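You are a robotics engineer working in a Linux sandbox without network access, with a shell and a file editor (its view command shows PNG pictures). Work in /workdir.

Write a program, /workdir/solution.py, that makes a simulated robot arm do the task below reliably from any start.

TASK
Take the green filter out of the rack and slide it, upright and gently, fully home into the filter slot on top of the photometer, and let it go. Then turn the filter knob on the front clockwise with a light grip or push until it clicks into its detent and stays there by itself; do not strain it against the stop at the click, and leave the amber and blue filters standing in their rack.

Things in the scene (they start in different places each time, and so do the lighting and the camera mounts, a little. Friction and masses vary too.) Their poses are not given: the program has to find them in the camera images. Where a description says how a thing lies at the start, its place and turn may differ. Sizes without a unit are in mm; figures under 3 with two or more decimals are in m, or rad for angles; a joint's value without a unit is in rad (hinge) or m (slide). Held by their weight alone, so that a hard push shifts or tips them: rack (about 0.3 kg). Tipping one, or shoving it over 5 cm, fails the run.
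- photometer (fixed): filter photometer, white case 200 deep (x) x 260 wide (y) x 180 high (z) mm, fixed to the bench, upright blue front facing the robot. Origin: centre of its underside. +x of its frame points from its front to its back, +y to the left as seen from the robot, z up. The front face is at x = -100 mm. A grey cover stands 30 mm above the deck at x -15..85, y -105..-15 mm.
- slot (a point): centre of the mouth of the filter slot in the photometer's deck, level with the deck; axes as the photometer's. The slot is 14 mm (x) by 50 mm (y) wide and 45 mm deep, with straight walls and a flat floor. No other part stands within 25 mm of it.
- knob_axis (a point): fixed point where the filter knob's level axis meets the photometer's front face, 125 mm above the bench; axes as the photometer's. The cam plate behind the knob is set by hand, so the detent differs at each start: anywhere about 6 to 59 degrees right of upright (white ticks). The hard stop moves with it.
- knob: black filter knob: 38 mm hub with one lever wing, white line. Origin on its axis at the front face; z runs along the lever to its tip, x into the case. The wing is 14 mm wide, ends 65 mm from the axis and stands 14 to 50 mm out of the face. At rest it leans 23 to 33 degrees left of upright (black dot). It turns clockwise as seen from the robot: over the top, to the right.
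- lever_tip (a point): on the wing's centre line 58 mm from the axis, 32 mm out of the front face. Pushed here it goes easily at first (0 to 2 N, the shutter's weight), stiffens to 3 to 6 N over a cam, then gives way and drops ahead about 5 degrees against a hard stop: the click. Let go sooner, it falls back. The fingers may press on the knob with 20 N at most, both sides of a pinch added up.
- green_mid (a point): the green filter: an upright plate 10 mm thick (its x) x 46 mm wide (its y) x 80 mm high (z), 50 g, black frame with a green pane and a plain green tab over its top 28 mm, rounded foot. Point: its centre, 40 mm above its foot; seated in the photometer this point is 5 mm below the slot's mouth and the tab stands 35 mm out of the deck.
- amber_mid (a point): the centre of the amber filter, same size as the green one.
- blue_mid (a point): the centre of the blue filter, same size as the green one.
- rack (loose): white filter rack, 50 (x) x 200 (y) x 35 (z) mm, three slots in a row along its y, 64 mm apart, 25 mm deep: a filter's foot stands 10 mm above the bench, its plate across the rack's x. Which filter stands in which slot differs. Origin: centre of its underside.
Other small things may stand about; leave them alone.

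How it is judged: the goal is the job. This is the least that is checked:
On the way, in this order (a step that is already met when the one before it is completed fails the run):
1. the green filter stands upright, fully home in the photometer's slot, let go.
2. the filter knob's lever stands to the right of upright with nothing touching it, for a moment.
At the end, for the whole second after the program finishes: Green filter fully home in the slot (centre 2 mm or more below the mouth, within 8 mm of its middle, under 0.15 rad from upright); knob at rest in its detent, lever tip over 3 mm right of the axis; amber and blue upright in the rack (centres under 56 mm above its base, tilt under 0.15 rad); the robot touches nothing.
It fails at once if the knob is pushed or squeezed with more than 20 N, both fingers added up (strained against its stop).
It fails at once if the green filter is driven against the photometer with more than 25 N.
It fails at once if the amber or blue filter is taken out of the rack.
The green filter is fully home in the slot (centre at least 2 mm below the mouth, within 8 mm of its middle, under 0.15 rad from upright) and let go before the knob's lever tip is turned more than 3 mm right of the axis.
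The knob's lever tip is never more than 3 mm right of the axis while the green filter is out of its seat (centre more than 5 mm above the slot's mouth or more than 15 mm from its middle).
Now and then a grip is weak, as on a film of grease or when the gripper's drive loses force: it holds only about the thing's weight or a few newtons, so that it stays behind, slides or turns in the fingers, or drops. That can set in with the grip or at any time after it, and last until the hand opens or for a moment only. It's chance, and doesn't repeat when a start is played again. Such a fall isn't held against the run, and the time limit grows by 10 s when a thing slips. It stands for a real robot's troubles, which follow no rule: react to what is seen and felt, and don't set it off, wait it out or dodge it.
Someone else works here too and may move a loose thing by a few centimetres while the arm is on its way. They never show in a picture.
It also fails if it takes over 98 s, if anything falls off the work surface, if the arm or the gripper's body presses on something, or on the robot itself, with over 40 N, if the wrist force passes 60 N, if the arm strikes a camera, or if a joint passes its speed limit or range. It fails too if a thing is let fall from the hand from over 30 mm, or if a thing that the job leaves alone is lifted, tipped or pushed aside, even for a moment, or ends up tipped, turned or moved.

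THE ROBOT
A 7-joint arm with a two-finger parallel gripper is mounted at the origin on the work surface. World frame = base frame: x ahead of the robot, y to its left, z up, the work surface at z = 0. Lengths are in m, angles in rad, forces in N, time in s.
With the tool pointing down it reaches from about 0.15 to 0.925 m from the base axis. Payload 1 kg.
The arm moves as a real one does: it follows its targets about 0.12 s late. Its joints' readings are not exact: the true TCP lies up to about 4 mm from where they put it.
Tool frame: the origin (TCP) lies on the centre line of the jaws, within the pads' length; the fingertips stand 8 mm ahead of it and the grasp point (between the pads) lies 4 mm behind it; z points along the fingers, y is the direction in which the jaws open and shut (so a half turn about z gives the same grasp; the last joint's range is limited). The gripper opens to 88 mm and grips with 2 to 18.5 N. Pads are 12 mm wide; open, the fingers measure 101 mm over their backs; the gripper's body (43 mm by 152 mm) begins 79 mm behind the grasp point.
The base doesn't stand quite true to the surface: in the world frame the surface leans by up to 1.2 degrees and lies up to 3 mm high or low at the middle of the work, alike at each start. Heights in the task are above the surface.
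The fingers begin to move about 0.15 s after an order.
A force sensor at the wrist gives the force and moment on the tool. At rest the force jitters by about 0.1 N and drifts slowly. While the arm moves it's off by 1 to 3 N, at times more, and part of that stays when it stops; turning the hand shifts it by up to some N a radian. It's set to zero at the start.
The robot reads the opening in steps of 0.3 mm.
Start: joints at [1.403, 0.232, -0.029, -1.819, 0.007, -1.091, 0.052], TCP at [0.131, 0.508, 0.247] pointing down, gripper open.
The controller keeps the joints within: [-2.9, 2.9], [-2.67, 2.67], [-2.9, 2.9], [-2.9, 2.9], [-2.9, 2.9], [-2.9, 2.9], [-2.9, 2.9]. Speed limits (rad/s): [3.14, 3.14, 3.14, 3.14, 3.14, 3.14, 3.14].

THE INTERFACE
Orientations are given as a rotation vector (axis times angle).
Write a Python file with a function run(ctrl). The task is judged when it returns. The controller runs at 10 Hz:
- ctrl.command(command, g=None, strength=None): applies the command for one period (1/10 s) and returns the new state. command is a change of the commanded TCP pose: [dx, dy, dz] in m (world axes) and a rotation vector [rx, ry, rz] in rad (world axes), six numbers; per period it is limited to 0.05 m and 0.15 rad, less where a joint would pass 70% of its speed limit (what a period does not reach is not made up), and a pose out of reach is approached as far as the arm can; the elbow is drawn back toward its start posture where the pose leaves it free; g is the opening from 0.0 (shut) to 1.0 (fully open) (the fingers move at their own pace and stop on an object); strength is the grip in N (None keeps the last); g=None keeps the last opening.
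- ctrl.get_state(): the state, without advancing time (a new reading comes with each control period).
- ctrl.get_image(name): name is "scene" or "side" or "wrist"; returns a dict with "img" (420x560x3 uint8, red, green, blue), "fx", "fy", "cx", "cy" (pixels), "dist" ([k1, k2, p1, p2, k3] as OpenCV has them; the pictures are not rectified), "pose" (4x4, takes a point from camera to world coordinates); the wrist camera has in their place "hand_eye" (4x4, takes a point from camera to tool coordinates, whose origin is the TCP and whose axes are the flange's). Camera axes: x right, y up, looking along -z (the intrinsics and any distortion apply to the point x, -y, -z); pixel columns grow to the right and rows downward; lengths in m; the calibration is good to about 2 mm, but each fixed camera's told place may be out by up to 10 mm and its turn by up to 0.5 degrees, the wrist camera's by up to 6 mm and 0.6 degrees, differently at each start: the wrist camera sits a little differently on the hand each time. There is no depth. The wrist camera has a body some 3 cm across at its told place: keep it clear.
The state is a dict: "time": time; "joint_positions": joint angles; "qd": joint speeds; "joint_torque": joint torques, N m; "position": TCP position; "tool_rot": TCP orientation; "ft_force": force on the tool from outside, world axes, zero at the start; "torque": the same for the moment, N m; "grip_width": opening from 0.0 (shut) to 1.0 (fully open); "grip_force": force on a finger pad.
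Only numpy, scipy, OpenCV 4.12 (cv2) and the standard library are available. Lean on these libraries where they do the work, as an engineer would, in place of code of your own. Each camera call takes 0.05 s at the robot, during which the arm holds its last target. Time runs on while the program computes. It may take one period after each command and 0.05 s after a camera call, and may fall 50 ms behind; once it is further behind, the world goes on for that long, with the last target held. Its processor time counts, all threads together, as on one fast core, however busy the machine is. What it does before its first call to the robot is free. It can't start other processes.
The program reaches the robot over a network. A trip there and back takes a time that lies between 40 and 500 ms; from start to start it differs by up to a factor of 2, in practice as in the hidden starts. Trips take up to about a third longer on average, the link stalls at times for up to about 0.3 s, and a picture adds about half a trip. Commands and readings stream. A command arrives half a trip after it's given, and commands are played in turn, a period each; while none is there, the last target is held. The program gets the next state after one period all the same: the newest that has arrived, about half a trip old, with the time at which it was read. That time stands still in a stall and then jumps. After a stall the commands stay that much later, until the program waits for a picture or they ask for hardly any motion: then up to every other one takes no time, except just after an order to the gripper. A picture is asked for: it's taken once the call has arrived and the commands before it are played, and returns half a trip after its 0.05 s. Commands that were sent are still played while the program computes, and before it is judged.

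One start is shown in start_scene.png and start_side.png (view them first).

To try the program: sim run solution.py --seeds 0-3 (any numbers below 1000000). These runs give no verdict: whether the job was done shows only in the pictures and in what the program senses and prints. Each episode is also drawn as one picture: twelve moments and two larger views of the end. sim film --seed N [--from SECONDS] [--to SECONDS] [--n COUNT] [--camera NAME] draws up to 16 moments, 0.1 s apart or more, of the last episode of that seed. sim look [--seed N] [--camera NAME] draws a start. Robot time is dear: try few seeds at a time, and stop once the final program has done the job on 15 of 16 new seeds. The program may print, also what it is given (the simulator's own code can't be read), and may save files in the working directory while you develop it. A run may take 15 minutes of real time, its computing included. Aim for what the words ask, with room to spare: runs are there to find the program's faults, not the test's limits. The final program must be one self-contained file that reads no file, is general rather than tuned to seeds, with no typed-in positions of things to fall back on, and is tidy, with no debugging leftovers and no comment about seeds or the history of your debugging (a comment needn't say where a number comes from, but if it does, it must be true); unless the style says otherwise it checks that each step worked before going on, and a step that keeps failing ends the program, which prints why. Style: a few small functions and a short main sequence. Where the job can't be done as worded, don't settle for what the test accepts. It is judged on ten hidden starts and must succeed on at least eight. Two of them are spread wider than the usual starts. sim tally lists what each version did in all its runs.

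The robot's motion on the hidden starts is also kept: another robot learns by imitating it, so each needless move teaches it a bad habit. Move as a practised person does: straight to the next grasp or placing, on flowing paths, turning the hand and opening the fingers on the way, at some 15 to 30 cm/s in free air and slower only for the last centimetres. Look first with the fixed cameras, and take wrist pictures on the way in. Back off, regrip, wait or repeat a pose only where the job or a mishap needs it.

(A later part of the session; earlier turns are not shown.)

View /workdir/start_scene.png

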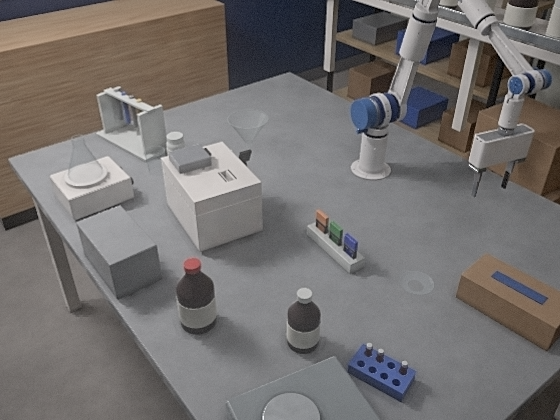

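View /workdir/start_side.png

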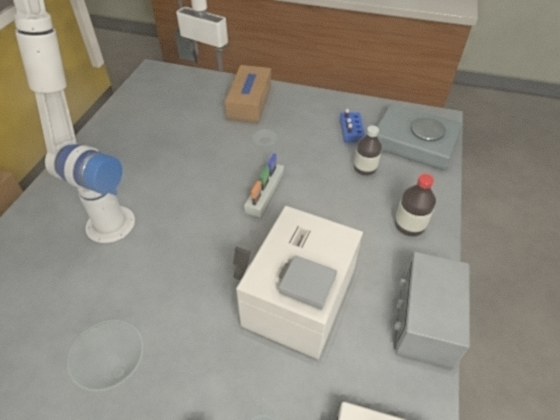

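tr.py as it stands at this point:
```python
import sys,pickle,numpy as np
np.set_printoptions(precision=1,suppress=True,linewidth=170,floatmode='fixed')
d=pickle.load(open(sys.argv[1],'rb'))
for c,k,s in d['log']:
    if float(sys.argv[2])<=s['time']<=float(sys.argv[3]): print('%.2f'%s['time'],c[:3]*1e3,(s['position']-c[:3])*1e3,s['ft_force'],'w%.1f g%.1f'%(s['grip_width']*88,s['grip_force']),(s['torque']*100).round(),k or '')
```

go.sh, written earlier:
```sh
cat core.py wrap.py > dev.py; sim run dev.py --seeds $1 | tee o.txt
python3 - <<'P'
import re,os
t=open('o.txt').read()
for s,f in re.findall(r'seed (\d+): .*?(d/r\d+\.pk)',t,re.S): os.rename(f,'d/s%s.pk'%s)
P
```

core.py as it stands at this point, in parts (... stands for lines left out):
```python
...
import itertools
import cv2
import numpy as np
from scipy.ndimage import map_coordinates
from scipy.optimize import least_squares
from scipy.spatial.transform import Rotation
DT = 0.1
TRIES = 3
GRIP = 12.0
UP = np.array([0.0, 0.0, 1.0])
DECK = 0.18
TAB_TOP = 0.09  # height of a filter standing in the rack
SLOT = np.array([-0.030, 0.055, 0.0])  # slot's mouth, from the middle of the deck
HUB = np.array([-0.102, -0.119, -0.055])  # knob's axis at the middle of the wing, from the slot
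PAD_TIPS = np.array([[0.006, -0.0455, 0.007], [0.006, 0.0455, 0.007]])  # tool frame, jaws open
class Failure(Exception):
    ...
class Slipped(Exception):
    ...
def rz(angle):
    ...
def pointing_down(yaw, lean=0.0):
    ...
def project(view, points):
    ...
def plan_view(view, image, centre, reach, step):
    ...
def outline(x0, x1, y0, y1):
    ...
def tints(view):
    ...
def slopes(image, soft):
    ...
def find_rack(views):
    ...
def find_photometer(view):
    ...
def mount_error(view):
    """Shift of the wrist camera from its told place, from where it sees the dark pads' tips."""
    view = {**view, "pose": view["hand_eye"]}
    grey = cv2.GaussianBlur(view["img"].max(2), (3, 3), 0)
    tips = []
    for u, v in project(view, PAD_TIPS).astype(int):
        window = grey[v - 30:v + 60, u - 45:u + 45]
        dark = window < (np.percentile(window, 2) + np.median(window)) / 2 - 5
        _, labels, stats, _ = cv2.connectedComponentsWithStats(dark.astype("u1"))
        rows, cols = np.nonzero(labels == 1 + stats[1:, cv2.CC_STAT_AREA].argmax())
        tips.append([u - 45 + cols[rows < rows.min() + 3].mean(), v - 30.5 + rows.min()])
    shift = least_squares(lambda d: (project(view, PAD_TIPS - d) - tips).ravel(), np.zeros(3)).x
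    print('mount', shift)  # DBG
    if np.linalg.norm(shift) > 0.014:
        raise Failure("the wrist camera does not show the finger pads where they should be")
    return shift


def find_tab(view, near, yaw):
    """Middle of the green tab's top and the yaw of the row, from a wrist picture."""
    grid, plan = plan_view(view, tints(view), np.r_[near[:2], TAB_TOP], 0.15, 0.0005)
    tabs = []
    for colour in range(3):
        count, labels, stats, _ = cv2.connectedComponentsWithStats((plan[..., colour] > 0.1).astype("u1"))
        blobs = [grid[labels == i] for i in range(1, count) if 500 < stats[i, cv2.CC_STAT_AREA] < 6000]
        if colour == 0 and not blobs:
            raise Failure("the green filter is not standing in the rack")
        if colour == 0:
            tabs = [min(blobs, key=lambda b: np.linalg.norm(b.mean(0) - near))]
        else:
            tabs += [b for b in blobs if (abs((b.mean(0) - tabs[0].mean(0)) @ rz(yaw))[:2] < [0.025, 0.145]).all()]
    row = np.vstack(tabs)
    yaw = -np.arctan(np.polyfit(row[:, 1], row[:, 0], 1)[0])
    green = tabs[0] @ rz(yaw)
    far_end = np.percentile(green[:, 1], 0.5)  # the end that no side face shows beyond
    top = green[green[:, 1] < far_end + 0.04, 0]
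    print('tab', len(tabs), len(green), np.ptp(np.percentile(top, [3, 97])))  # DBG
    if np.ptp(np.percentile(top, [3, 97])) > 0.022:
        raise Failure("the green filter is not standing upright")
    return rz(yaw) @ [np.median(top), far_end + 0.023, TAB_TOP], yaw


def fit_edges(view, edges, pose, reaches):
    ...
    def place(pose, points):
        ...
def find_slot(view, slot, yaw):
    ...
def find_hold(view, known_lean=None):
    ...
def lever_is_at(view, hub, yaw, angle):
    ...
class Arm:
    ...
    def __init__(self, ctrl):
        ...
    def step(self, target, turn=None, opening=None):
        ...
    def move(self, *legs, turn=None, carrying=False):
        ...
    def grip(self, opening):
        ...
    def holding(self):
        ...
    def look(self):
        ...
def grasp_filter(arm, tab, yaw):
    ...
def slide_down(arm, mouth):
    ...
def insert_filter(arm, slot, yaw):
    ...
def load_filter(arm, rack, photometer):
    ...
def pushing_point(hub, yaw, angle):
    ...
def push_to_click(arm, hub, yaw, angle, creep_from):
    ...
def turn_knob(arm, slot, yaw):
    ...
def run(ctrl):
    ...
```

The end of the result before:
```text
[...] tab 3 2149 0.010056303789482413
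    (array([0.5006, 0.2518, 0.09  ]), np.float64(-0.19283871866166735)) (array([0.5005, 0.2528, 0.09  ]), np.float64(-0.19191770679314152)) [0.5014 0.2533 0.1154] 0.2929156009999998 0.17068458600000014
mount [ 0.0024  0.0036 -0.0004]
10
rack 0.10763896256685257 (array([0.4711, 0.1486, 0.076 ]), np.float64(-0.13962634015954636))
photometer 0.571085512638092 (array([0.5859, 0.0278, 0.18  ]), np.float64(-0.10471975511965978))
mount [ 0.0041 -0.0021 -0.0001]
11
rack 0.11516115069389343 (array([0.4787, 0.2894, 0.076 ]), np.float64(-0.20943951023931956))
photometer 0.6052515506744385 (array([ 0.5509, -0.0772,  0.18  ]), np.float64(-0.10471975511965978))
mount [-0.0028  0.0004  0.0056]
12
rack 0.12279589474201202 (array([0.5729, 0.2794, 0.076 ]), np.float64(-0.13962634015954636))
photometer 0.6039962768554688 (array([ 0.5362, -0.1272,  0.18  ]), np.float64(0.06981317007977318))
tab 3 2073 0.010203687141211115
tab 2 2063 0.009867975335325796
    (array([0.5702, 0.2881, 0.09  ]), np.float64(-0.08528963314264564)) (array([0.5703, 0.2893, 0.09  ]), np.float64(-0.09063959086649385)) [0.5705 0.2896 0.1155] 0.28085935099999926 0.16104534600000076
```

```bash
cd /workdir; python3 - <<'E'
s=open('core.py').read()
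s=s.replace('''    if np.linalg.norm(shift) > 0.014:
        raise Failure("the wrist camera does not show the finger pads where they should be")
    return shift''','''    return shift if np.linalg.norm(shift) < 0.014 else np.zeros(3)  # more than that is a misreading''').replace("[0.025, 0.145]","[0.035, 0.145]")
open('core.py','w').write(s)
E
bash go.sh 20-31 | grep -v '^      \|drawn\|printed\|mount\|d/r\|photometer 0\|  tab '
```

```text
seed 20: ran (21.26 s, 0.21 s of it while the program computed)
  peaks (forces smoothed over 0.04 s; joint_speed as a share of its limit): {'wrist_N': 8.89, 'joint_speed': 0.25}
    rack 0.14615251123905182 (array([0.552, 0.2  , 0.076]), np.float64(0.13962634015954636))
    hold [ -1.0667 -13.7333  -0.3438] 2.0367630841732023
    slot [ 0.5608 -0.1661  0.1813 -0.0012] 0.9 [ 0.56  -0.175  0.18 ] 0.0
    hold [ -0.9333 -14.      -0.3438] 1.5548856678009033
    depth 0.04513781542892675 [-0.0014  0.0004  0.0454] [-1.6583  0.8158  8.3133]
    click 20.417284049606916 5.386704318734701
    lever 9.75 2.1811023622047245
    Done: the filter is seated and the knob rests in its detent.
seed 21: ran (21.78 s, 0.23 s of it while the program computed)
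  peaks (forces smoothed over 0.04 s; joint_speed as a share of its limit): {'wrist_N': 10.92, 'joint_speed': 0.26}
    rack 0.16288229823112488 (array([0.5773, 0.1614, 0.076 ]), np.float64(0.20943951023931956))
    hold [ -1.6 -13.2   0. ] 2.102368414402008
    slot [ 0.5237 -0.1373  0.1807 -0.1335] 0.875 [ 0.5179 -0.1464  0.18  ] -0.13962634015954636
    hold [ -0.8    -14.2667   0.    ] 1.6550013422966003
    depth 0.04434000543078756 [-0.0013  0.0003  0.0454] [-2.1393  1.3963 10.0964]
    click 30.226820541227248 5.551379184034886
    lever 10.75 1.7038834951456312
    Done: the filter is seated and the knob rests in its detent.
seed 22: ran (20.94 s, 0.18 s of it while the program computed)
  peaks (forces smoothed over 0.04 s; joint_speed as a share of its limit): {'wrist_N': 8.61, 'joint_speed': 0.19}
    rack 0.13521279394626617 (array([0.464, 0.24 , 0.076]), np.float64(-0.20943951023931956))
    hold [ -1.0667 -15.0667  -0.3438] 2.0881158235073087
    slot [0.657  0.0319 0.1786 0.041 ] 0.9083333333333333 [0.6531 0.0339 0.18  ] 0.03490658503988659
    hold [ -0.6667 -15.6     -0.3438] 1.636706722021103
    depth 0.043410594580303 [-0.0012 -0.0001  0.0439] [-2.1742  0.1846  8.2227]
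    click 21.270744536992982 5.472854466861463
    lever 10.25 1.5804195804195804
    Done: the filter is seated and the knob rests in its detent.
seed 23: ran (21.98 s, 0.41 s of it while the program computed)
  peaks (forces smoothed over 0.04 s; joint_speed as a share of its limit): {'wrist_N': 6.16, 'joint_speed': 0.27}
    rack 0.14382950961589813 (array([0.4525, 0.1202, 0.076 ]), np.float64(0.06981317007977318))
    hold [  0.2667 -15.0667  -0.3056] 2.238341868797938
    slot [ 0.5949 -0.0614  0.1811 -0.1253] 0.8666666666666667 [ 0.5809 -0.0722  0.18  ] -0.10471975511965978
    hold [  0.2667 -15.3333  -0.3056] 1.6734339305559796
    depth 0.046047045304178025 [-0.0009  0.      0.0463] [-1.2106  0.8864  5.6118]
    click 32.256134483768435 5.26432579041284
    lever 9.75 2.505966587112172
    Done: the filter is seated and the knob rests in its detent.
seed 24: ran (20.74 s, 0.33 s of it while the program computed)
  peaks (forces smoothed over 0.04 s; joint_speed as a share of its limit): {'wrist_N': 8.02, 'joint_speed': 0.26}
    rack 0.16629663109779358 (array([0.4285, 0.2082, 0.076 ]), np.float64(0.06981317007977318))
    hold [-2.2667 -8.4     1.7572] 2.2316959625085193
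    slot [ 0.5489 -0.1176  0.1806 -0.0053] 0.8916666666666667 [ 0.545 -0.13   0.18 ] 0.0
    hold [-2.8    -7.8667  1.7572] 1.6390816694100698
    depth 0.04656062025159932 [-0.0011  0.0004  0.046 ] [-1.3479  0.1346  7.4974]
    click 27.55573691338469 5.504944110361976
    lever 10.25 1.8743718592964824
    Done: the filter is seated and the knob rests in its detent.
seed 25: ran (19.95 s, 0.45 s of it while the program computed)
  peaks (forces smoothed over 0.04 s; joint_speed as a share of its limit): {'wrist_N': 4.56, 'joint_speed': 0.18}
    rack 0.14506511390209198 (array([0.4533, 0.2786, 0.076 ]), np.float64(-0.20943951023931956))
    hold [ -1.2    -14.2667   0.3056] 2.152343780676524
    slot [ 0.651   0.0056  0.179  -0.0451] 0.9333333333333333 [0.6539 0.012  0.18  ] -0.06981317007977318
    hold [ -0.4    -16.6667   0.3056] 1.6296484479109448
    depth 0.04368567670722248 [-0.0004 -0.      0.0461] [-0.4567  0.1438  1.8634]
    click 2.21233613622313 4.529754562311155
    lever 8.75 2.3503480278422275
    Done: the filter is seated and the knob rests in its detent.
seed 26: ran (21.78 s, 0.33 s of it while the program computed)
  peaks (forces smoothed over 0.04 s; joint_speed as a share of its limit): {'wrist_N': 7.58, 'joint_speed': 0.24}
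    rack 0.1603497862815857 (array([0.512, 0.232, 0.076]), np.float64(0.06981317007977318))
    hold [ -0.6667 -14.8     -0.955 ] 2.10181875427564
    slot [ 0.6587 -0.0784  0.18    0.0478] 0.8666666666666667 [ 0.6531 -0.0811  0.18  ] 0.03490658503988659
    hold [ -1.3333 -14.      -0.955 ] 1.556863530476888
    depth 0.04519950367066358 [-0.0013 -0.      0.0444] [-1.1509  0.7154  7.2183]
    click 39.62076661909778 5.25127696339041
    lever 9.25 2.3852459016393444
    Done: the filter is seated and the knob rests in its detent.
seed 27: ran (25.39 s, 0.37 s of it while the program computed)
  peaks (forces smoothed over 0.04 s; joint_speed as a share of its limit): {'wrist_N': 7.27, 'joint_speed': 0.26}
    rack 0.17905382812023163 (array([0.3711, 0.4474, 0.076 ]), np.float64(0.13962634015954636))
    The filter slipped out of the fingers.
    hold [ -1.7333 -12.6667   0.    ] 2.171188235282898
    slot [0.5737 0.054  0.1792 0.131 ] 0.9 [0.5676 0.0503 0.18  ] 0.13962634015954636
    hold [ -2.1333 -12.1333   0.    ] 1.6708483397960663
    depth 0.04578749625334588 [-0.0011 -0.      0.0453] [-1.938   0.4324  6.6046]
    click 30.630281228007153 5.653584741958184
    lever 9.75 2.4763092269326683
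    Done: the filter is seated and the knob rests in its detent.
seed 28: ran (20.34 s, 0.36 s of it while the program computed)
  peaks (forces smoothed over 0.04 s; joint_speed as a share of its limit): {'wrist_N': 9.18, 'joint_speed': 0.26}
    rack 0.15168911218643188 (array([0.3355, 0.4158, 0.076 ]), np.float64(0.06981317007977318))
    hold [ -1.0667 -14.2667   0.    ] 2.1293232440948486
    slot [ 0.6696 -0.0079  0.1793 -0.1484] 0.8916666666666667 [ 0.6629 -0.0114  0.18  ] -0.13962634015954636
    hold [ -1.7333 -13.4667   0.    ] 1.5844525396823883
    depth 0.04536074129736317 [-0.0011  0.0001  0.0446] [-2.4596  0.4348  8.8634]
    click 5.0712210995242675 4.602027721266495
    lever 8.25 2.1108647450110865
    Done: the filter is seated and the knob rests in its detent.
seed 29: ran (20.0 s, 0.28 s of it while the program computed)
  peaks (forces smoothed over 0.04 s; joint_speed as a share of its limit): {'wrist_N': 7.89, 'joint_speed': 0.17}
    rack 0.1537686437368393 (array([0.44 , 0.26 , 0.076]), np.float64(-0.2792526803190927))
    hold [ -3.0667 -13.2      0.6112] 2.1658044474919635
    slot [ 0.5553 -0.0443  0.1801 -0.0705] 0.8916666666666667 [ 0.5489 -0.048   0.18  ] -0.06981317007977318
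    hold [ -3.6    -12.1333   0.6112] 1.508621873219808
    depth 0.046903101546485554 [-0.001   0.0003  0.0458] [-1.7449  0.1461  7.4139]
    click 6.775858942660348 4.87868899263205
    lever 9.75 2.2797927461139893
    Done: the filter is seated and the knob rests in its detent.
seed 30: ran (21.66 s, 0.37 s of it while the program computed)
  peaks (forces smoothed over 0.04 s; joint_speed as a share of its limit): {'wrist_N': 9.94, 'joint_speed': 0.24}
    rack 0.1465144008398056 (array([0.404, 0.344, 0.076]), np.float64(0.0))
    hold [ -1.2    -15.3333  -0.1528] 1.9843131755193073
    slot [ 0.5873  0.0334  0.179  -0.0802] 0.9166666666666666 [0.5889 0.027  0.18  ] -0.06981317007977318
    hold [ -0.9333 -15.6     -0.1528] 1.3537051831086477
    depth 0.04271779310306076 [-0.0013 -0.0001  0.043 ] [-2.2534  0.4127  9.093 ]
    click 46.034478563795325 5.070275875987136
    lever 3.75 2.3756432246998282
    Done: the filter is seated and the knob rests in its detent.
seed 31: ran (21.53 s, 0.31 s of it while the program computed)
  peaks (forces smoothed over 0.04 s; joint_speed as a share of its limit): {'wrist_N': 6.94, 'joint_speed': 0.31}
    rack 0.11165167391300201 (array([0.4656, 0.0865, 0.076 ]), np.float64(0.2792526803190927))
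    hold [ -0.8    -14.5333  -0.1528] 2.2210773382981617
    slot [ 0.6233 -0.0548  0.1805 -0.0218] 0.8666666666666667 [ 0.61  -0.065  0.18 ] 0.0
    hold [ -1.2    -14.      -0.1528] 1.6813258980115255
    depth 0.04716503941389566 [-0.0004 -0.      0.0466] [-2.5535  0.8763  5.798 ]
    click 34.62954516556002 5.576477257272927
    lever 9.25 2.1974248927038627
    Done: the filter is seated and the knob rests in its detent.
12 run
```

View /workdir/pics/film_14_27.png

```bash
cd /workdir; ls pics | tail -30 | tr '\n' ' '; grep -A12 'seed 27' o.txt | head -14; python3 tr.py d/s27.pk 4 9 | cut -c1-105; echo; python3 tr.py d/s30.pk 17.5 20.5| cut -c1-105; echo;  python3 tr.py d/s21.pk 11.3 13.2| cut -c1-105; sim tally
```

```text
The path /workdir/pics/film_14_27.png does not exist. Please provide a valid path.
```

```text
film_20_6.png film_20_7.png film_20_9.png film_32_20.png film_32_21.png film_32_22.png film_32_23.png film_32_24.png film_32_25.png film_32_26.png film_32_27.png film_32_28.png film_32_29.png film_32_30.png film_32_31.png film_7_4.png film_8_4.png look_1.png look_10.png look_11.png look_12.png look_13.png look_2.png look_3.png look_4.png look_5.png look_6.png look_7.png look_8.png look_9.png seed 27: ran (25.39 s, 0.37 s of it while the program computed)
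  peaks (forces smoothed over 0.04 s; joint_speed as a share of its limit): {'wrist_N': 7.27, 'joint_speed': 0.26}
  printed:
    mount [-0.0011 -0.0038 -0.    ]
    rack 0.17905382812023163 (array([0.3711, 0.4474, 0.076 ]), np.float64(0.13962634015954636))
    photometer 0.6560100317001343 (array([0.5676, 0.0503, 0.18  ]), np.float64(0.13962634015954636))
    tab 3 1999 0.009926592932290423
    tab 2 1922 0.009626574744132643
      at [0.3546 0.4471 0.09  ] 0.15399224846851753 [-0.0013  0.0006 -0.025 ]
    The filter slipped out of the fingers.
    tab 3 1986 0.009794829422399065
    tab 2 1900 0.00962700691805457
      at [0.3539 0.4463 0.09  ] 0.16285127307691916 [-0.0003  0.0014 -0.025 ]
--
4.08 [354.9 447.0  83.1] [ 0.2  0.2 14.6] [-0.6  0.4  0.5] w39.6 g0.0 [ 0.0 -1.0  0.0] {'g': None, 'stren
4.18 [354.7 447.1  77.6] [ 0.2 -0.0 12.1] [0.2 0.4 0.0] w39.6 g0.0 [ 2.0  0.0 -0.0] {'g': None, 'strength
4.28 [354.7 447.1  74.9] [ 0.1 -0.2  7.9] [-0.7 -0.2  0.3] w39.6 g0.0 [ 0.0  0.0 -0.0] {'g': None, 'stren
4.38 [354.6 447.1  74.0] [ 0.0 -0.2  3.9] [-0.0  0.9 -0.0] w39.6 g0.0 [ 0.0 -0.0 -1.0] {'g': None, 'stren
4.48 [354.6 447.1  74.0] [ 0.0 -0.1  1.4] [-0.0  0.3 -0.2] w39.6 g0.0 [ 2.0  0.0 -1.0] {'g': 0.0, 'streng
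4.50 [354.6 447.1  74.0] [ 0.1 -0.1  1.1] [-0.1  0.4  0.1] w39.6 g0.0 [ 1.0 -0.0 -0.0] {'g': 0.0, 'streng
4.68 [354.6 447.1  74.0] [0.2 0.1 0.5] [0.1 0.5 0.1] w31.9 g0.0 [ 1.0 -1.0  0.0] {'g': 0.0, 'strength': 1
4.78 [354.6 447.1  74.0] [0.2 0.1 0.5] [0.1 0.5 0.2] w15.0 g0.0 [ 1.0 -1.0  2.0] {'g': 0.0, 'strength': 1
4.88 [354.6 447.1  74.0] [0.2 0.1 0.5] [0.1 0.5 0.6] w10.0 g12.0 [ 1.0 -1.0  0.0] {'g': 0.0, 'strength': 
4.98 [354.6 447.1  74.0] [0.2 0.2 0.5] [-0.1  0.3  0.8] w10.0 g12.0 [-0.0  1.0 -1.0] {'g': 0.0, 'strength
5.08 [354.6 447.1  75.9] [ 0.2  0.2 -1.4] [-0.1  0.5  0.3] w10.0 g2.2 [ 3.0 -0.0  0.0] {'g': None, 'stren
5.18 [354.6 447.1  81.4] [ 0.2  0.1 -7.0] [-0.0  0.4  0.4] w10.0 g2.0 [ 1.0 -0.0 -0.0] {'g': None, 'stren
5.28 [354.6 447.1  92.5] [ -0.4  -0.6 -17.5] [ 0.5  0.8 -0.3] w10.0 g2.0 [ 2.0 -6.0  1.0] {'g': None, 'st
5.38 [354.6 447.1 107.3] [ -0.9  -1.6 -27.4] [0.6 0.1 0.1] w10.0 g2.0 [ 2.0 -8.0  0.0] {'g': None, 'stren
5.48 [354.6 447.1 124.0] [ -0.7  -1.2 -33.3] [-0.2  0.1 -0.8] w10.0 g2.0 [ 1.0 -0.0 -0.0] {'g': None, 'st
5.58 [354.6 447.1 140.7] [ -0.2  -0.5 -35.0] [-0.1 -0.4 -0.3] w2.7 g0.0 [2.0 0.0 1.0] {'g': None, 'streng
5.68 [354.6 447.1 140.7] [  0.1  -0.1 -18.4] [ 1.0 -0.4 -0.3] w0.3 g0.0 [ 2.0 -0.0  1.0] {'g': None, 'str
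5.78 [354.6 447.1 140.7] [ 0.6  0.6 -3.7] [ 0.0 -0.1  0.5] w0.3 g0.0 [ 1.0 -0.0  1.0] {'g': None, 'streng
5.88 [354.6 447.1 140.7] [0.6 0.5 0.5] [0.1 0.2 0.3] w0.3 g0.0 [ 2.0 -0.0  1.0] {'g': 0.45, 'strength': 1
5.98 [354.6 447.1 140.7] [ 0.2 -0.0  0.5] [-0.1  0.4 -0.0] w0.3 g0.0 [ 2.0  1.0 -0.0] {'g': None, 'streng
6.08 [354.6 447.1 140.7] [ 0.2 -0.1  0.5] [ 0.2  0.4 -0.1] w4.7 g0.0 [ 2.0 -0.0  1.0] {'g': None, 'streng
6.18 [354.6 447.1 142.8] [ 0.2 -0.2 -1.6] [ 0.1  0.1 -0.0] w20.6 g0.0 [ 2.0 -1.0  1.0] {'g': None, 'stren
6.28 [354.6 447.1 147.1] [ 0.1 -0.4 -5.9] [-0.1  0.3  0.0] w36.2 g0.0 [ 2.0 -1.0 -1.0] {'g': None, 'stren
6.38 [354.6 447.1 153.6] [ -0.3  -0.5 -11.3] [-0.2  0.1 -0.2] w39.2 g0.0 [-0.0  2.0  2.0] {'g': 0.45, 'st
6.48 [354.6 447.1 157.9] [ -0.4  -0.2 -11.4] [-0.0 -0.0 -0.3] w39.6 g0.0 [1.0 1.0 0.0] {'g': None, 'stren
6.58 [354.6 447.1 160.0] [-0.2  0.3 -7.5] [-0.3  0.2 -0.1] w39.6 g0.0 [2.0 0.0 1.0] {'g': None, 'strength
6.68 [354.6 447.1 160.0] [-0.0  0.5 -2.6] [-0.4  0.2 -0.1] w39.6 g0.0 [ 1.0  2.0 -0.0] {'g': None, 'stren
7.03 [354.6 447.1 158.8] [0.1 0.1 1.6] [-0.1  0.2 -0.2] w39.6 g0.0 [2.0 0.0 1.0] {'g': None, 'strength': 
7.12 [354.6 446.9 155.0] [0.1 0.3 5.3] [-0.2  0.1  0.1] w39.6 g0.0 [ 0.0  1.0 -1.0] {'g': None, 'strength
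7.22 [354.5 446.5 147.5] [ 0.9  1.6 12.4] [-0.1  0.1  0.4] w39.6 g0.0 [ 2.0 -1.0  1.0] {'g': None, 'stren
7.33 [354.4 446.0 137.5] [ 1.1  2.0 17.7] [-0.2  0.5  0.2] w39.6 g0.0 [ 0.0 -1.0 -1.0] {'g': None, 'stren
7.42 [354.3 445.5 127.5] [ 0.7  1.5 19.0] [-0.5 -0.0  0.1] w39.6 g0.0 [ 1.0 -0.0  0.0] {'g': None, 'stren
7.53 [354.2 445.2 120.0] [ 0.4  1.0 16.6] [-0.0  0.5  0.4] w39.6 g0.0 [ 1.0 -1.0  1.0] {'g': None, 'stren
7.62 [354.2 445.0 116.2] [ 0.2  0.5 11.0] [ 0.2  0.2 -0.7] w39.6 g0.0 [ 2.0  1.0 -1.0] {'g': None, 'stren
7.72 [354.2 444.9 115.0] [0.1 0.0 5.3] [-0.0  0.1 -0.3] w39.6 g0.0 [ 2.0 -1.0 -1.0] {'g': None, 'strength
7.78 [354.2 444.9 115.0] [ 0.0 -0.1  3.1] [-0.4 -0.2 -0.2] w39.6 g0.0 [ 1.0 -0.0  0.0] {'g': None, 'stren
8.17 [354.2 444.9 114.1] [0.2 0.1 1.5] [0.1 0.2 0.2] w39.6 g0.0 [ 0.0  1.0 -2.0] {'g': None, 'strength': 
8.27 [354.2 445.0 111.4] [0.2 0.1 3.9] [0.2 0.2 0.2] w39.6 g0.0 [ 0.0  1.0 -0.0] {'g': None, 'strength': 
8.37 [354.1 445.2 105.9] [0.2 0.0 8.0] [0.1 0.2 0.1] w39.6 g0.0 [-1.0 -1.0  1.0] {'g': None, 'strength': 
8.47 [354.1 445.5  98.6] [ 0.3 -0.1 11.8] [0.3 0.2 0.3] w39.6 g0.0 [-1.0  1.0 -0.0] {'g': None, 'strength
8.57 [354.0 445.8  90.4] [ 0.3 -0.3 14.1] [-0.4 -0.2 -0.4] w39.6 g0.0 [-0.0  1.0  0.0] {'g': None, 'stren
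8.67 [353.9 446.0  83.1] [ 0.2 -0.4 13.9] [ 0.6 -0.2  0.2] w39.6 g0.0 [ 1.0 -0.0 -1.0] {'g': None, 'stren
8.77 [353.9 446.2  77.6] [ 0.0 -0.4 11.5] [0.5 0.3 0.1] w39.6 g0.0 [ 1.0  1.0 -0.0] {'g': None, 'strength
8.87 [353.9 446.3  74.9] [-0.0 -0.4  7.4] [ 0.5  0.7 -0.8] w39.6 g0.0 [1.0 0.0 1.0] {'g': None, 'strength
8.97 [353.9 446.3  74.0] [-0.1 -0.3  3.6] [-0.3  0.5 -0.3] w39.6 g0.0 [ 0.0 -1.0  0.0] {'g': None, 'stren

17.54 [475.0 -91.3 180.4] [0.3 4.2 2.1] [-0.4  2.1  0.4] w0.3 g0.9 [32.0  8.0 -1.0] {'g': None, 'strength
17.65 [474.9 -92.9 179.7] [0.4 3.9 2.1] [-1.0  2.3  0.4] w0.3 g0.9 [38.0 18.0 -0.0] {'g': None, 'strength
17.75 [474.7 -94.5 178.9] [0.5 3.6 2.2] [-1.4  2.5  0.4] w0.3 g0.9 [42.0 23.0 -2.0] {'g': None, 'strength
17.85 [474.6 -96.0 178.1] [0.5 3.4 2.2] [-1.2  2.3 -0.4] w0.3 g0.9 [44.0 18.0 -3.0] {'g': None, 'strength
17.95 [474.5 -97.5 177.3] [0.5 3.3 2.3] [-0.9  3.4  0.2] w0.3 g1.2 [57.0 17.0 -2.0] {'g': None, 'strength
18.05 [474.4 -98.6 176.6] [0.4 3.0 2.2] [-0.8  3.8  0.2] w0.3 g1.7 [73.0 14.0  0.0] {'g': None, 'strength
18.12 [474.3 -99.3 176.2] [0.5 3.0 2.2] [-0.9  4.4  0.8] w0.3 g1.9 [78.0 17.0 -1.0] {'g': None, 'strength
18.12 [ 474.3 -100.1  175.7] [0.5 3.7 2.6] [-0.9  4.4  0.8] w0.3 g1.9 [78.0 17.0 -1.0] {'g': None, 'stren
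18.35 [ 474.3 -100.1  175.7] [0.4 1.7 1.3] [-1.3  4.6  2.0] w0.3 g2.5 [88.0 23.0 -2.0] {'g': None, 'stren
18.45 [ 474.2 -100.8  175.2] [0.4 1.9 1.5] [-1.5  5.0  2.0] w0.3 g2.5 [91.0 23.0 -3.0] {'g': None, 'stren
18.55 [ 474.2 -101.5  174.7] [0.4 2.1 1.6] [-1.1  4.8  1.6] w0.3 g2.3 [87.0 21.0 -1.0] {'g': None, 'stren
18.65 [ 474.1 -102.2  174.2] [0.4 2.4 1.9] [-1.1  4.7  1.8] w0.3 g2.3 [90.0 20.0 -1.0] {'g': None, 'stren
18.75 [ 474.1 -102.8  173.7] [0.4 2.3 1.9] [-1.0  4.7  0.9] w0.3 g1.9 [82.0 13.0 -2.0] {'g': None, 'stren
18.85 [ 474.0 -103.5  173.2] [0.4 1.6 1.8] [-0.5  2.5 -0.1] w0.3 g0.9 [48.0  0.0 -1.0] {'g': None, 'stren
18.95 [ 474.0 -102.9  173.5] [ 0.2 -1.2  1.1] [-0.1 -0.2 -0.2] w0.3 g0.0 [-1.0 -0.0 -1.0] {'g': None, 'st
19.05 [ 474.2 -101.0  174.7] [-0.0 -4.1 -0.4] [-0.1 -0.0 -0.2] w0.3 g0.0 [-1.0 -1.0 -1.0] {'g': None, 'st
19.14 [473.5 -97.7 177.5] [ 0.4 -7.7 -3.6] [-0.2 -0.1 -0.3] w0.3 g0.0 [-0.0 -0.0 -1.0] {'g': None, 'stren
19.25 [470.7 -94.0 182.3] [  3.3 -10.4  -8.6] [-0.1 -0.1 -0.3] w0.3 g0.0 [ 1.0 -1.0 -1.0] {'g': None, 'st
19.35 [465.0 -91.0 189.4] [  8.8 -11.4 -15.1] [-0.1 -0.3 -0.2] w0.3 g0.0 [ 0.0 -1.0  1.0] {'g': None, 'st
19.45 [457.1 -88.8 197.6] [ 15.9 -10.1 -20.3] [ 0.3  0.2 -0.2] w0.3 g0.0 [-1.0 -1.0 -1.0] {'g': None, 'st
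19.55 [448.2 -87.0 206.4] [ 22.0  -7.9 -24.0] [ 0.0 -0.3 -0.2] w0.3 g0.0 [-1.0  0.0 -0.0] {'g': None, 'st
19.65 [440.3 -85.4 214.2] [ 24.5  -6.0 -24.7] [ 0.2  0.9 -0.7] w0.3 g0.0 [-1.0 -2.0 -1.0] {'g': None, 'st
19.75 [434.4 -84.2 220.1] [ 23.1  -4.1 -22.3] [ 0.5  0.7 -0.8] w0.3 g0.0 [ 0.0 -0.0  1.0] {'g': None, 'st
19.85 [431.5 -83.6 223.0] [ 17.8  -2.2 -16.6] [ 0.2 -0.5 -0.6] w0.3 g0.0 [ 2.0 -0.0  1.0] {'g': None, 'st
19.95 [430.5 -83.4 224.0] [11.0 -1.3 -9.8] [-0.6  0.0 -0.3] w0.3 g0.0 [-1.0 -1.0 -0.0] {'g': None, 'stren
20.05 [430.5 -83.4 224.0] [ 5.2 -0.5 -4.0] [-0.3 -0.1  0.6] w0.3 g0.0 [-0.0  0.0 -1.0] {'g': None, 'stren

11.30 [ 523.9 -135.7  227.8] [0.2 0.0 9.9] [ 0.4 -0.2 -1.0] w10.0 g12.0 [ 0.0 -0.0  1.0] {'g': None, 'str
11.39 [ 523.9 -135.7  222.8] [ 0.1  0.1 10.5] [ 0.2 -0.0 -0.5] w10.0 g12.0 [-1.0 -0.0 -0.0] {'g': None, '
11.50 [ 523.9 -135.7  217.8] [ 0.1  0.1 10.0] [-0.6  0.3 -0.9] w10.0 g12.0 [0.0 1.0 1.0] {'g': None, 'str
11.59 [ 523.9 -135.7  212.8] [ 0.1  0.1 10.5] [-0.0  0.6 -0.5] w10.0 g12.0 [-0.0  1.0  0.0] {'g': None, '
11.70 [ 523.9 -135.7  208.2] [0.1 0.1 9.8] [ 0.5  0.2 -0.9] w10.0 g12.0 [-0.0  1.0  0.0] {'g': None, 'str
11.79 [ 523.9 -135.7  206.0] [0.1 0.1 7.5] [ 0.2 -0.4 -0.1] w10.0 g12.0 [-1.0  0.0  1.0] {'g': None, 'str
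11.89 [ 523.9 -135.7  204.9] [-0.0  0.1  4.2] [-0.1 -0.1 -1.0] w10.0 g12.0 [-0.0  1.0  0.0] {'g': None, '
12.00 [ 523.9 -135.7  204.1] [-0.0  0.1  2.4] [-0.1  0.1 -0.6] w10.0 g12.0 [-0.0  1.0  1.0] {'g': None, '
12.10 [ 523.9 -135.7  203.3] [0.1 0.0 2.1] [ 0.2  0.1 -0.3] w10.0 g12.0 [-0.0  0.0  1.0] {'g': None, 'str
12.19 [ 523.9 -135.7  202.5] [0.2 0.0 2.1] [-0.1  0.2 -0.6] w10.0 g12.0 [-1.0  0.0  1.0] {'g': None, 'str
12.30 [ 523.9 -135.7  201.7] [0.2 0.0 2.1] [ 0.2  0.0 -0.6] w10.0 g12.0 [-0.0 -0.0  1.0] {'g': None, 'str
12.40 [ 523.9 -135.7  200.9] [0.1 0.0 2.0] [ 0.2 -0.0 -0.6] w10.0 g12.0 [ 1.0 -0.0  0.0] {'g': None, 'str
12.50 [ 523.9 -135.7  200.1] [0.2 0.1 2.1] [0.1 0.3 1.3] w10.0 g12.0 [ 1.0  1.0 -0.0] {'g': None, 'streng
12.59 [ 523.9 -135.7  199.3] [ 0.5 -0.0  2.9] [-0.3  0.4  3.2] w10.0 g12.0 [ 6.0 19.0  0.0] {'g': None, '
12.70 [ 523.9 -135.7  200.3] [ 0.9 -0.2  1.8] [-1.6  1.0  7.0] w10.0 g12.0 [13.0 40.0  0.0] {'g': None, '
12.80 [ 523.9 -135.7  200.3] [ 1.1 -0.2  1.8] [-1.9  1.4  8.5] w10.0 g12.0 [19.0 47.0 -0.0] {'g': None, '
13.07 [ 523.9 -135.7  200.3] [ 1.3 -0.3  1.8] [-2.1  1.2 10.4] w10.0 g12.0 [22.0 56.0 -1.0] {'g': 0.3, 's
13.18 [ 523.9 -135.7  200.3] [ 1.3 -0.3  1.8] [-2.6  1.6 10.7] w10.0 g12.0 [23.0 60.0 -1.0] {'g': 0.3, 's
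version 1, probe.py: 2 runs, on seeds 0-1; peak wrist force 0 N, highest fall 0 mm, largest shift of a thing to be left alone 0 mm
version 2, probe.py: 4 runs, on seeds 4-7; peak wrist force 0 N, highest fall 0 mm, largest shift of a thing to be left alone 0 mm
version 3, ex.py: 1 runs, on seeds 4; peak wrist force 0 N, highest fall 0 mm, largest shift of a thing to be left alone 0 mm
version 4, ex.py: 1 runs, on seeds 4; peak wrist force 13 N, highest fall 1 mm, largest shift of a thing to be left alone 0 mm
version 5, dev.py: 4 runs, on seeds 0-3; peak wrist force 25 N, highest fall 0 mm, largest shift of a thing to be left alone 1 mm
version 6, dev.py: 8 runs, on seeds 5-12; peak wrist force 18 N, highest fall 0 mm, largest shift of a thing to be left alone 1 mm
version 7, dev.py: 12 runs, on seeds 20-31; peak wrist force 11 N, highest fall 0 mm, largest shift of a thing to be left alone 2 mm
The program as it stands hasn't run.
```

View /workdir/pics/film_32_27.png

```bash
cd /workdir; grep -c . o.txt; grep ' at \|rack' o.txt | cut -c1-90; python3 - <<'E'
import pickle,numpy as np
for s in range(20,32):
    L=pickle.load(open('d/s%d.pk'%s,'rb'))['log']
    g=[round(st['grip_force'],1) for c,k,st in L if .1<st['grip_width']<.125 and st['grip_force']>0]
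    print(s,min(g),sum(x<11 for x in g),len(g))
E
```

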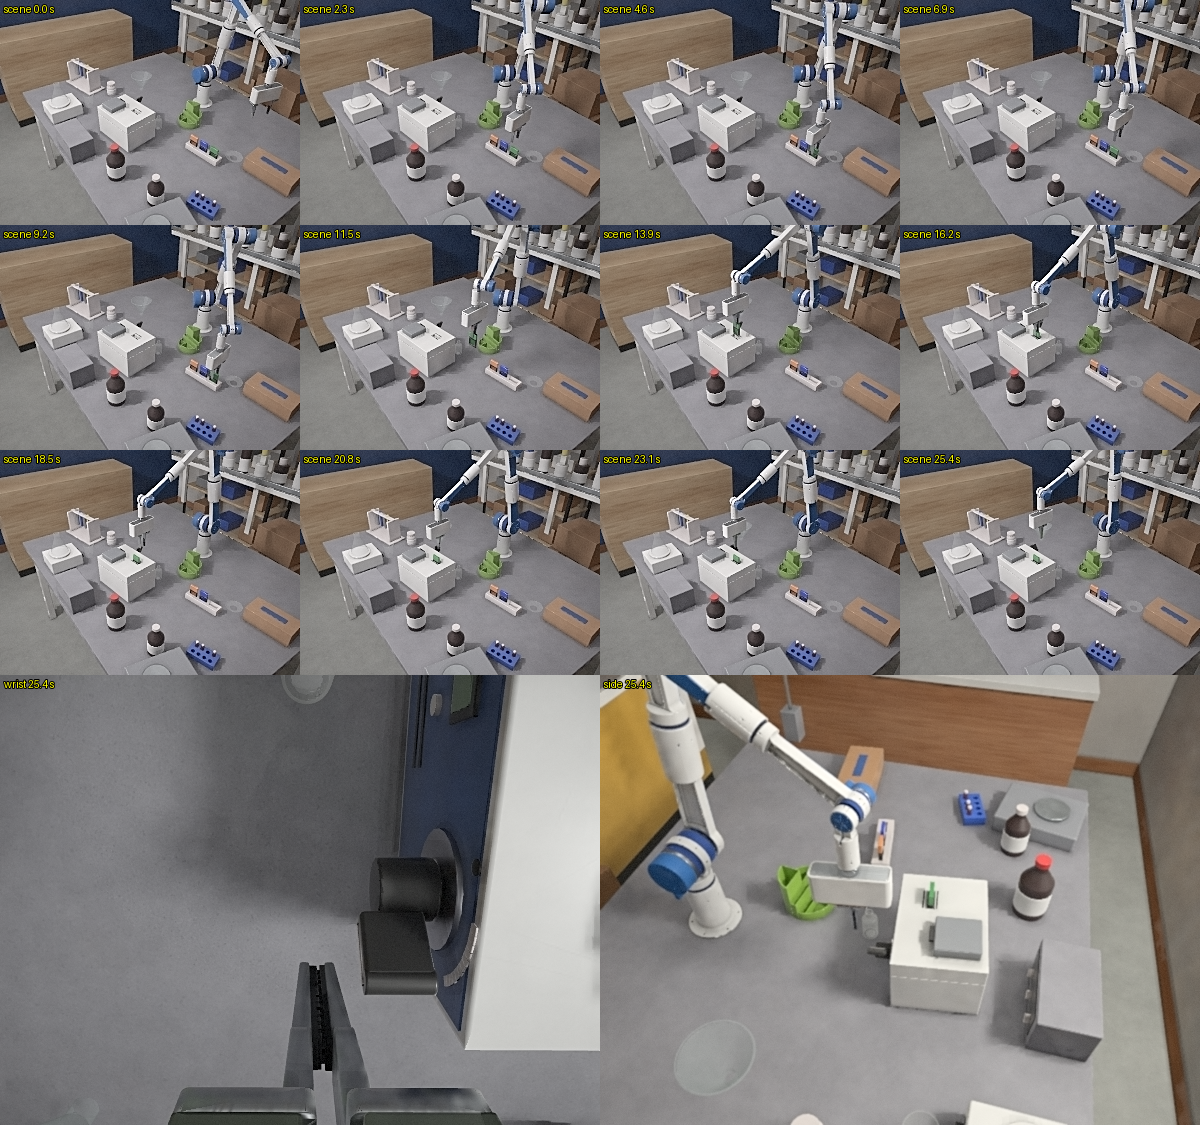

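```text
221
    rack 0.14615251123905182 (array([0.552, 0.2  , 0.076]), np.float64(0.13962634015954636
      at [0.5513 0.2105 0.09  ] 0.1740866427890094 [-0.0005  0.0012 -0.025 ]
    rack 0.16288229823112488 (array([0.5773, 0.1614, 0.076 ]), np.float64(0.20943951023931
      at [0.5774 0.1632 0.09  ] 0.31838843756578744 [-0.001   0.0001 -0.025 ]
    rack 0.13521279394626617 (array([0.464, 0.24 , 0.076]), np.float64(-0.2094395102393195
      at [0.4796 0.241  0.09  ] -0.17154575445413553 [-0.      0.0005 -0.025 ]
    rack 0.14382950961589813 (array([0.4525, 0.1202, 0.076 ]), np.float64(0.06981317007977
      at [0.4595 0.1092 0.09  ] 0.1808575684997158 [-0.0007  0.0002 -0.025 ]
    rack 0.16629663109779358 (array([0.4285, 0.2082, 0.076 ]), np.float64(0.06981317007977
      at [0.4279 0.2047 0.09  ] 0.20407543606636427 [-0.0004 -0.0003 -0.025 ]
    rack 0.14506511390209198 (array([0.4533, 0.2786, 0.076 ]), np.float64(-0.2094395102393
      at [0.4618 0.2884 0.09  ] -0.14047285550295202 [ 0.0002  0.0008 -0.025 ]
    rack 0.1603497862815857 (array([0.512, 0.232, 0.076]), np.float64(0.06981317007977318)
      at [0.5067 0.2304 0.09  ] 0.08909291710236128 [-0.0007  0.0013 -0.025 ]
    rack 0.17905382812023163 (array([0.3711, 0.4474, 0.076 ]), np.float64(0.13962634015954
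      at [0.3546 0.4471 0.09  ] 0.15399224846851753 [-0.0013  0.0006 -0.025 ]
      at [0.3539 0.4463 0.09  ] 0.16285127307691916 [-0.0003  0.0014 -0.025 ]
    rack 0.15168911218643188 (array([0.3355, 0.4158, 0.076 ]), np.float64(0.06981317007977
      at [0.3366 0.4171 0.09  ] 0.08363935298335318 [-0.0001  0.0002 -0.025 ]
    rack 0.1537686437368393 (array([0.44 , 0.26 , 0.076]), np.float64(-0.2792526803190927)
      at [0.4344 0.2707 0.09  ] -0.18372034552012745 [-0.0005  0.0013 -0.025 ]
    rack 0.1465144008398056 (array([0.404, 0.344, 0.076]), np.float64(0.0))
      at [0.4071 0.356  0.09  ] 0.022816590489106253 [-0.0001  0.001  -0.025 ]
    rack 0.11165167391300201 (array([0.4656, 0.0865, 0.076 ]), np.float64(0.27925268031909
      at [0.4841 0.0841 0.09  ] 0.36224288576233565 [-0.0006  0.0003 -0.025 ]
20 12.0 0 69
21 12.0 0 67
22 12.0 0 65
23 12.0 0 65
24 5.4 1 67
25 12.0 0 67
26 12.0 0 67
27 2.0 5 77
28 12.0 0 75
29 12.0 0 68
30 12.0 0 66
31 11.9 0 64
```

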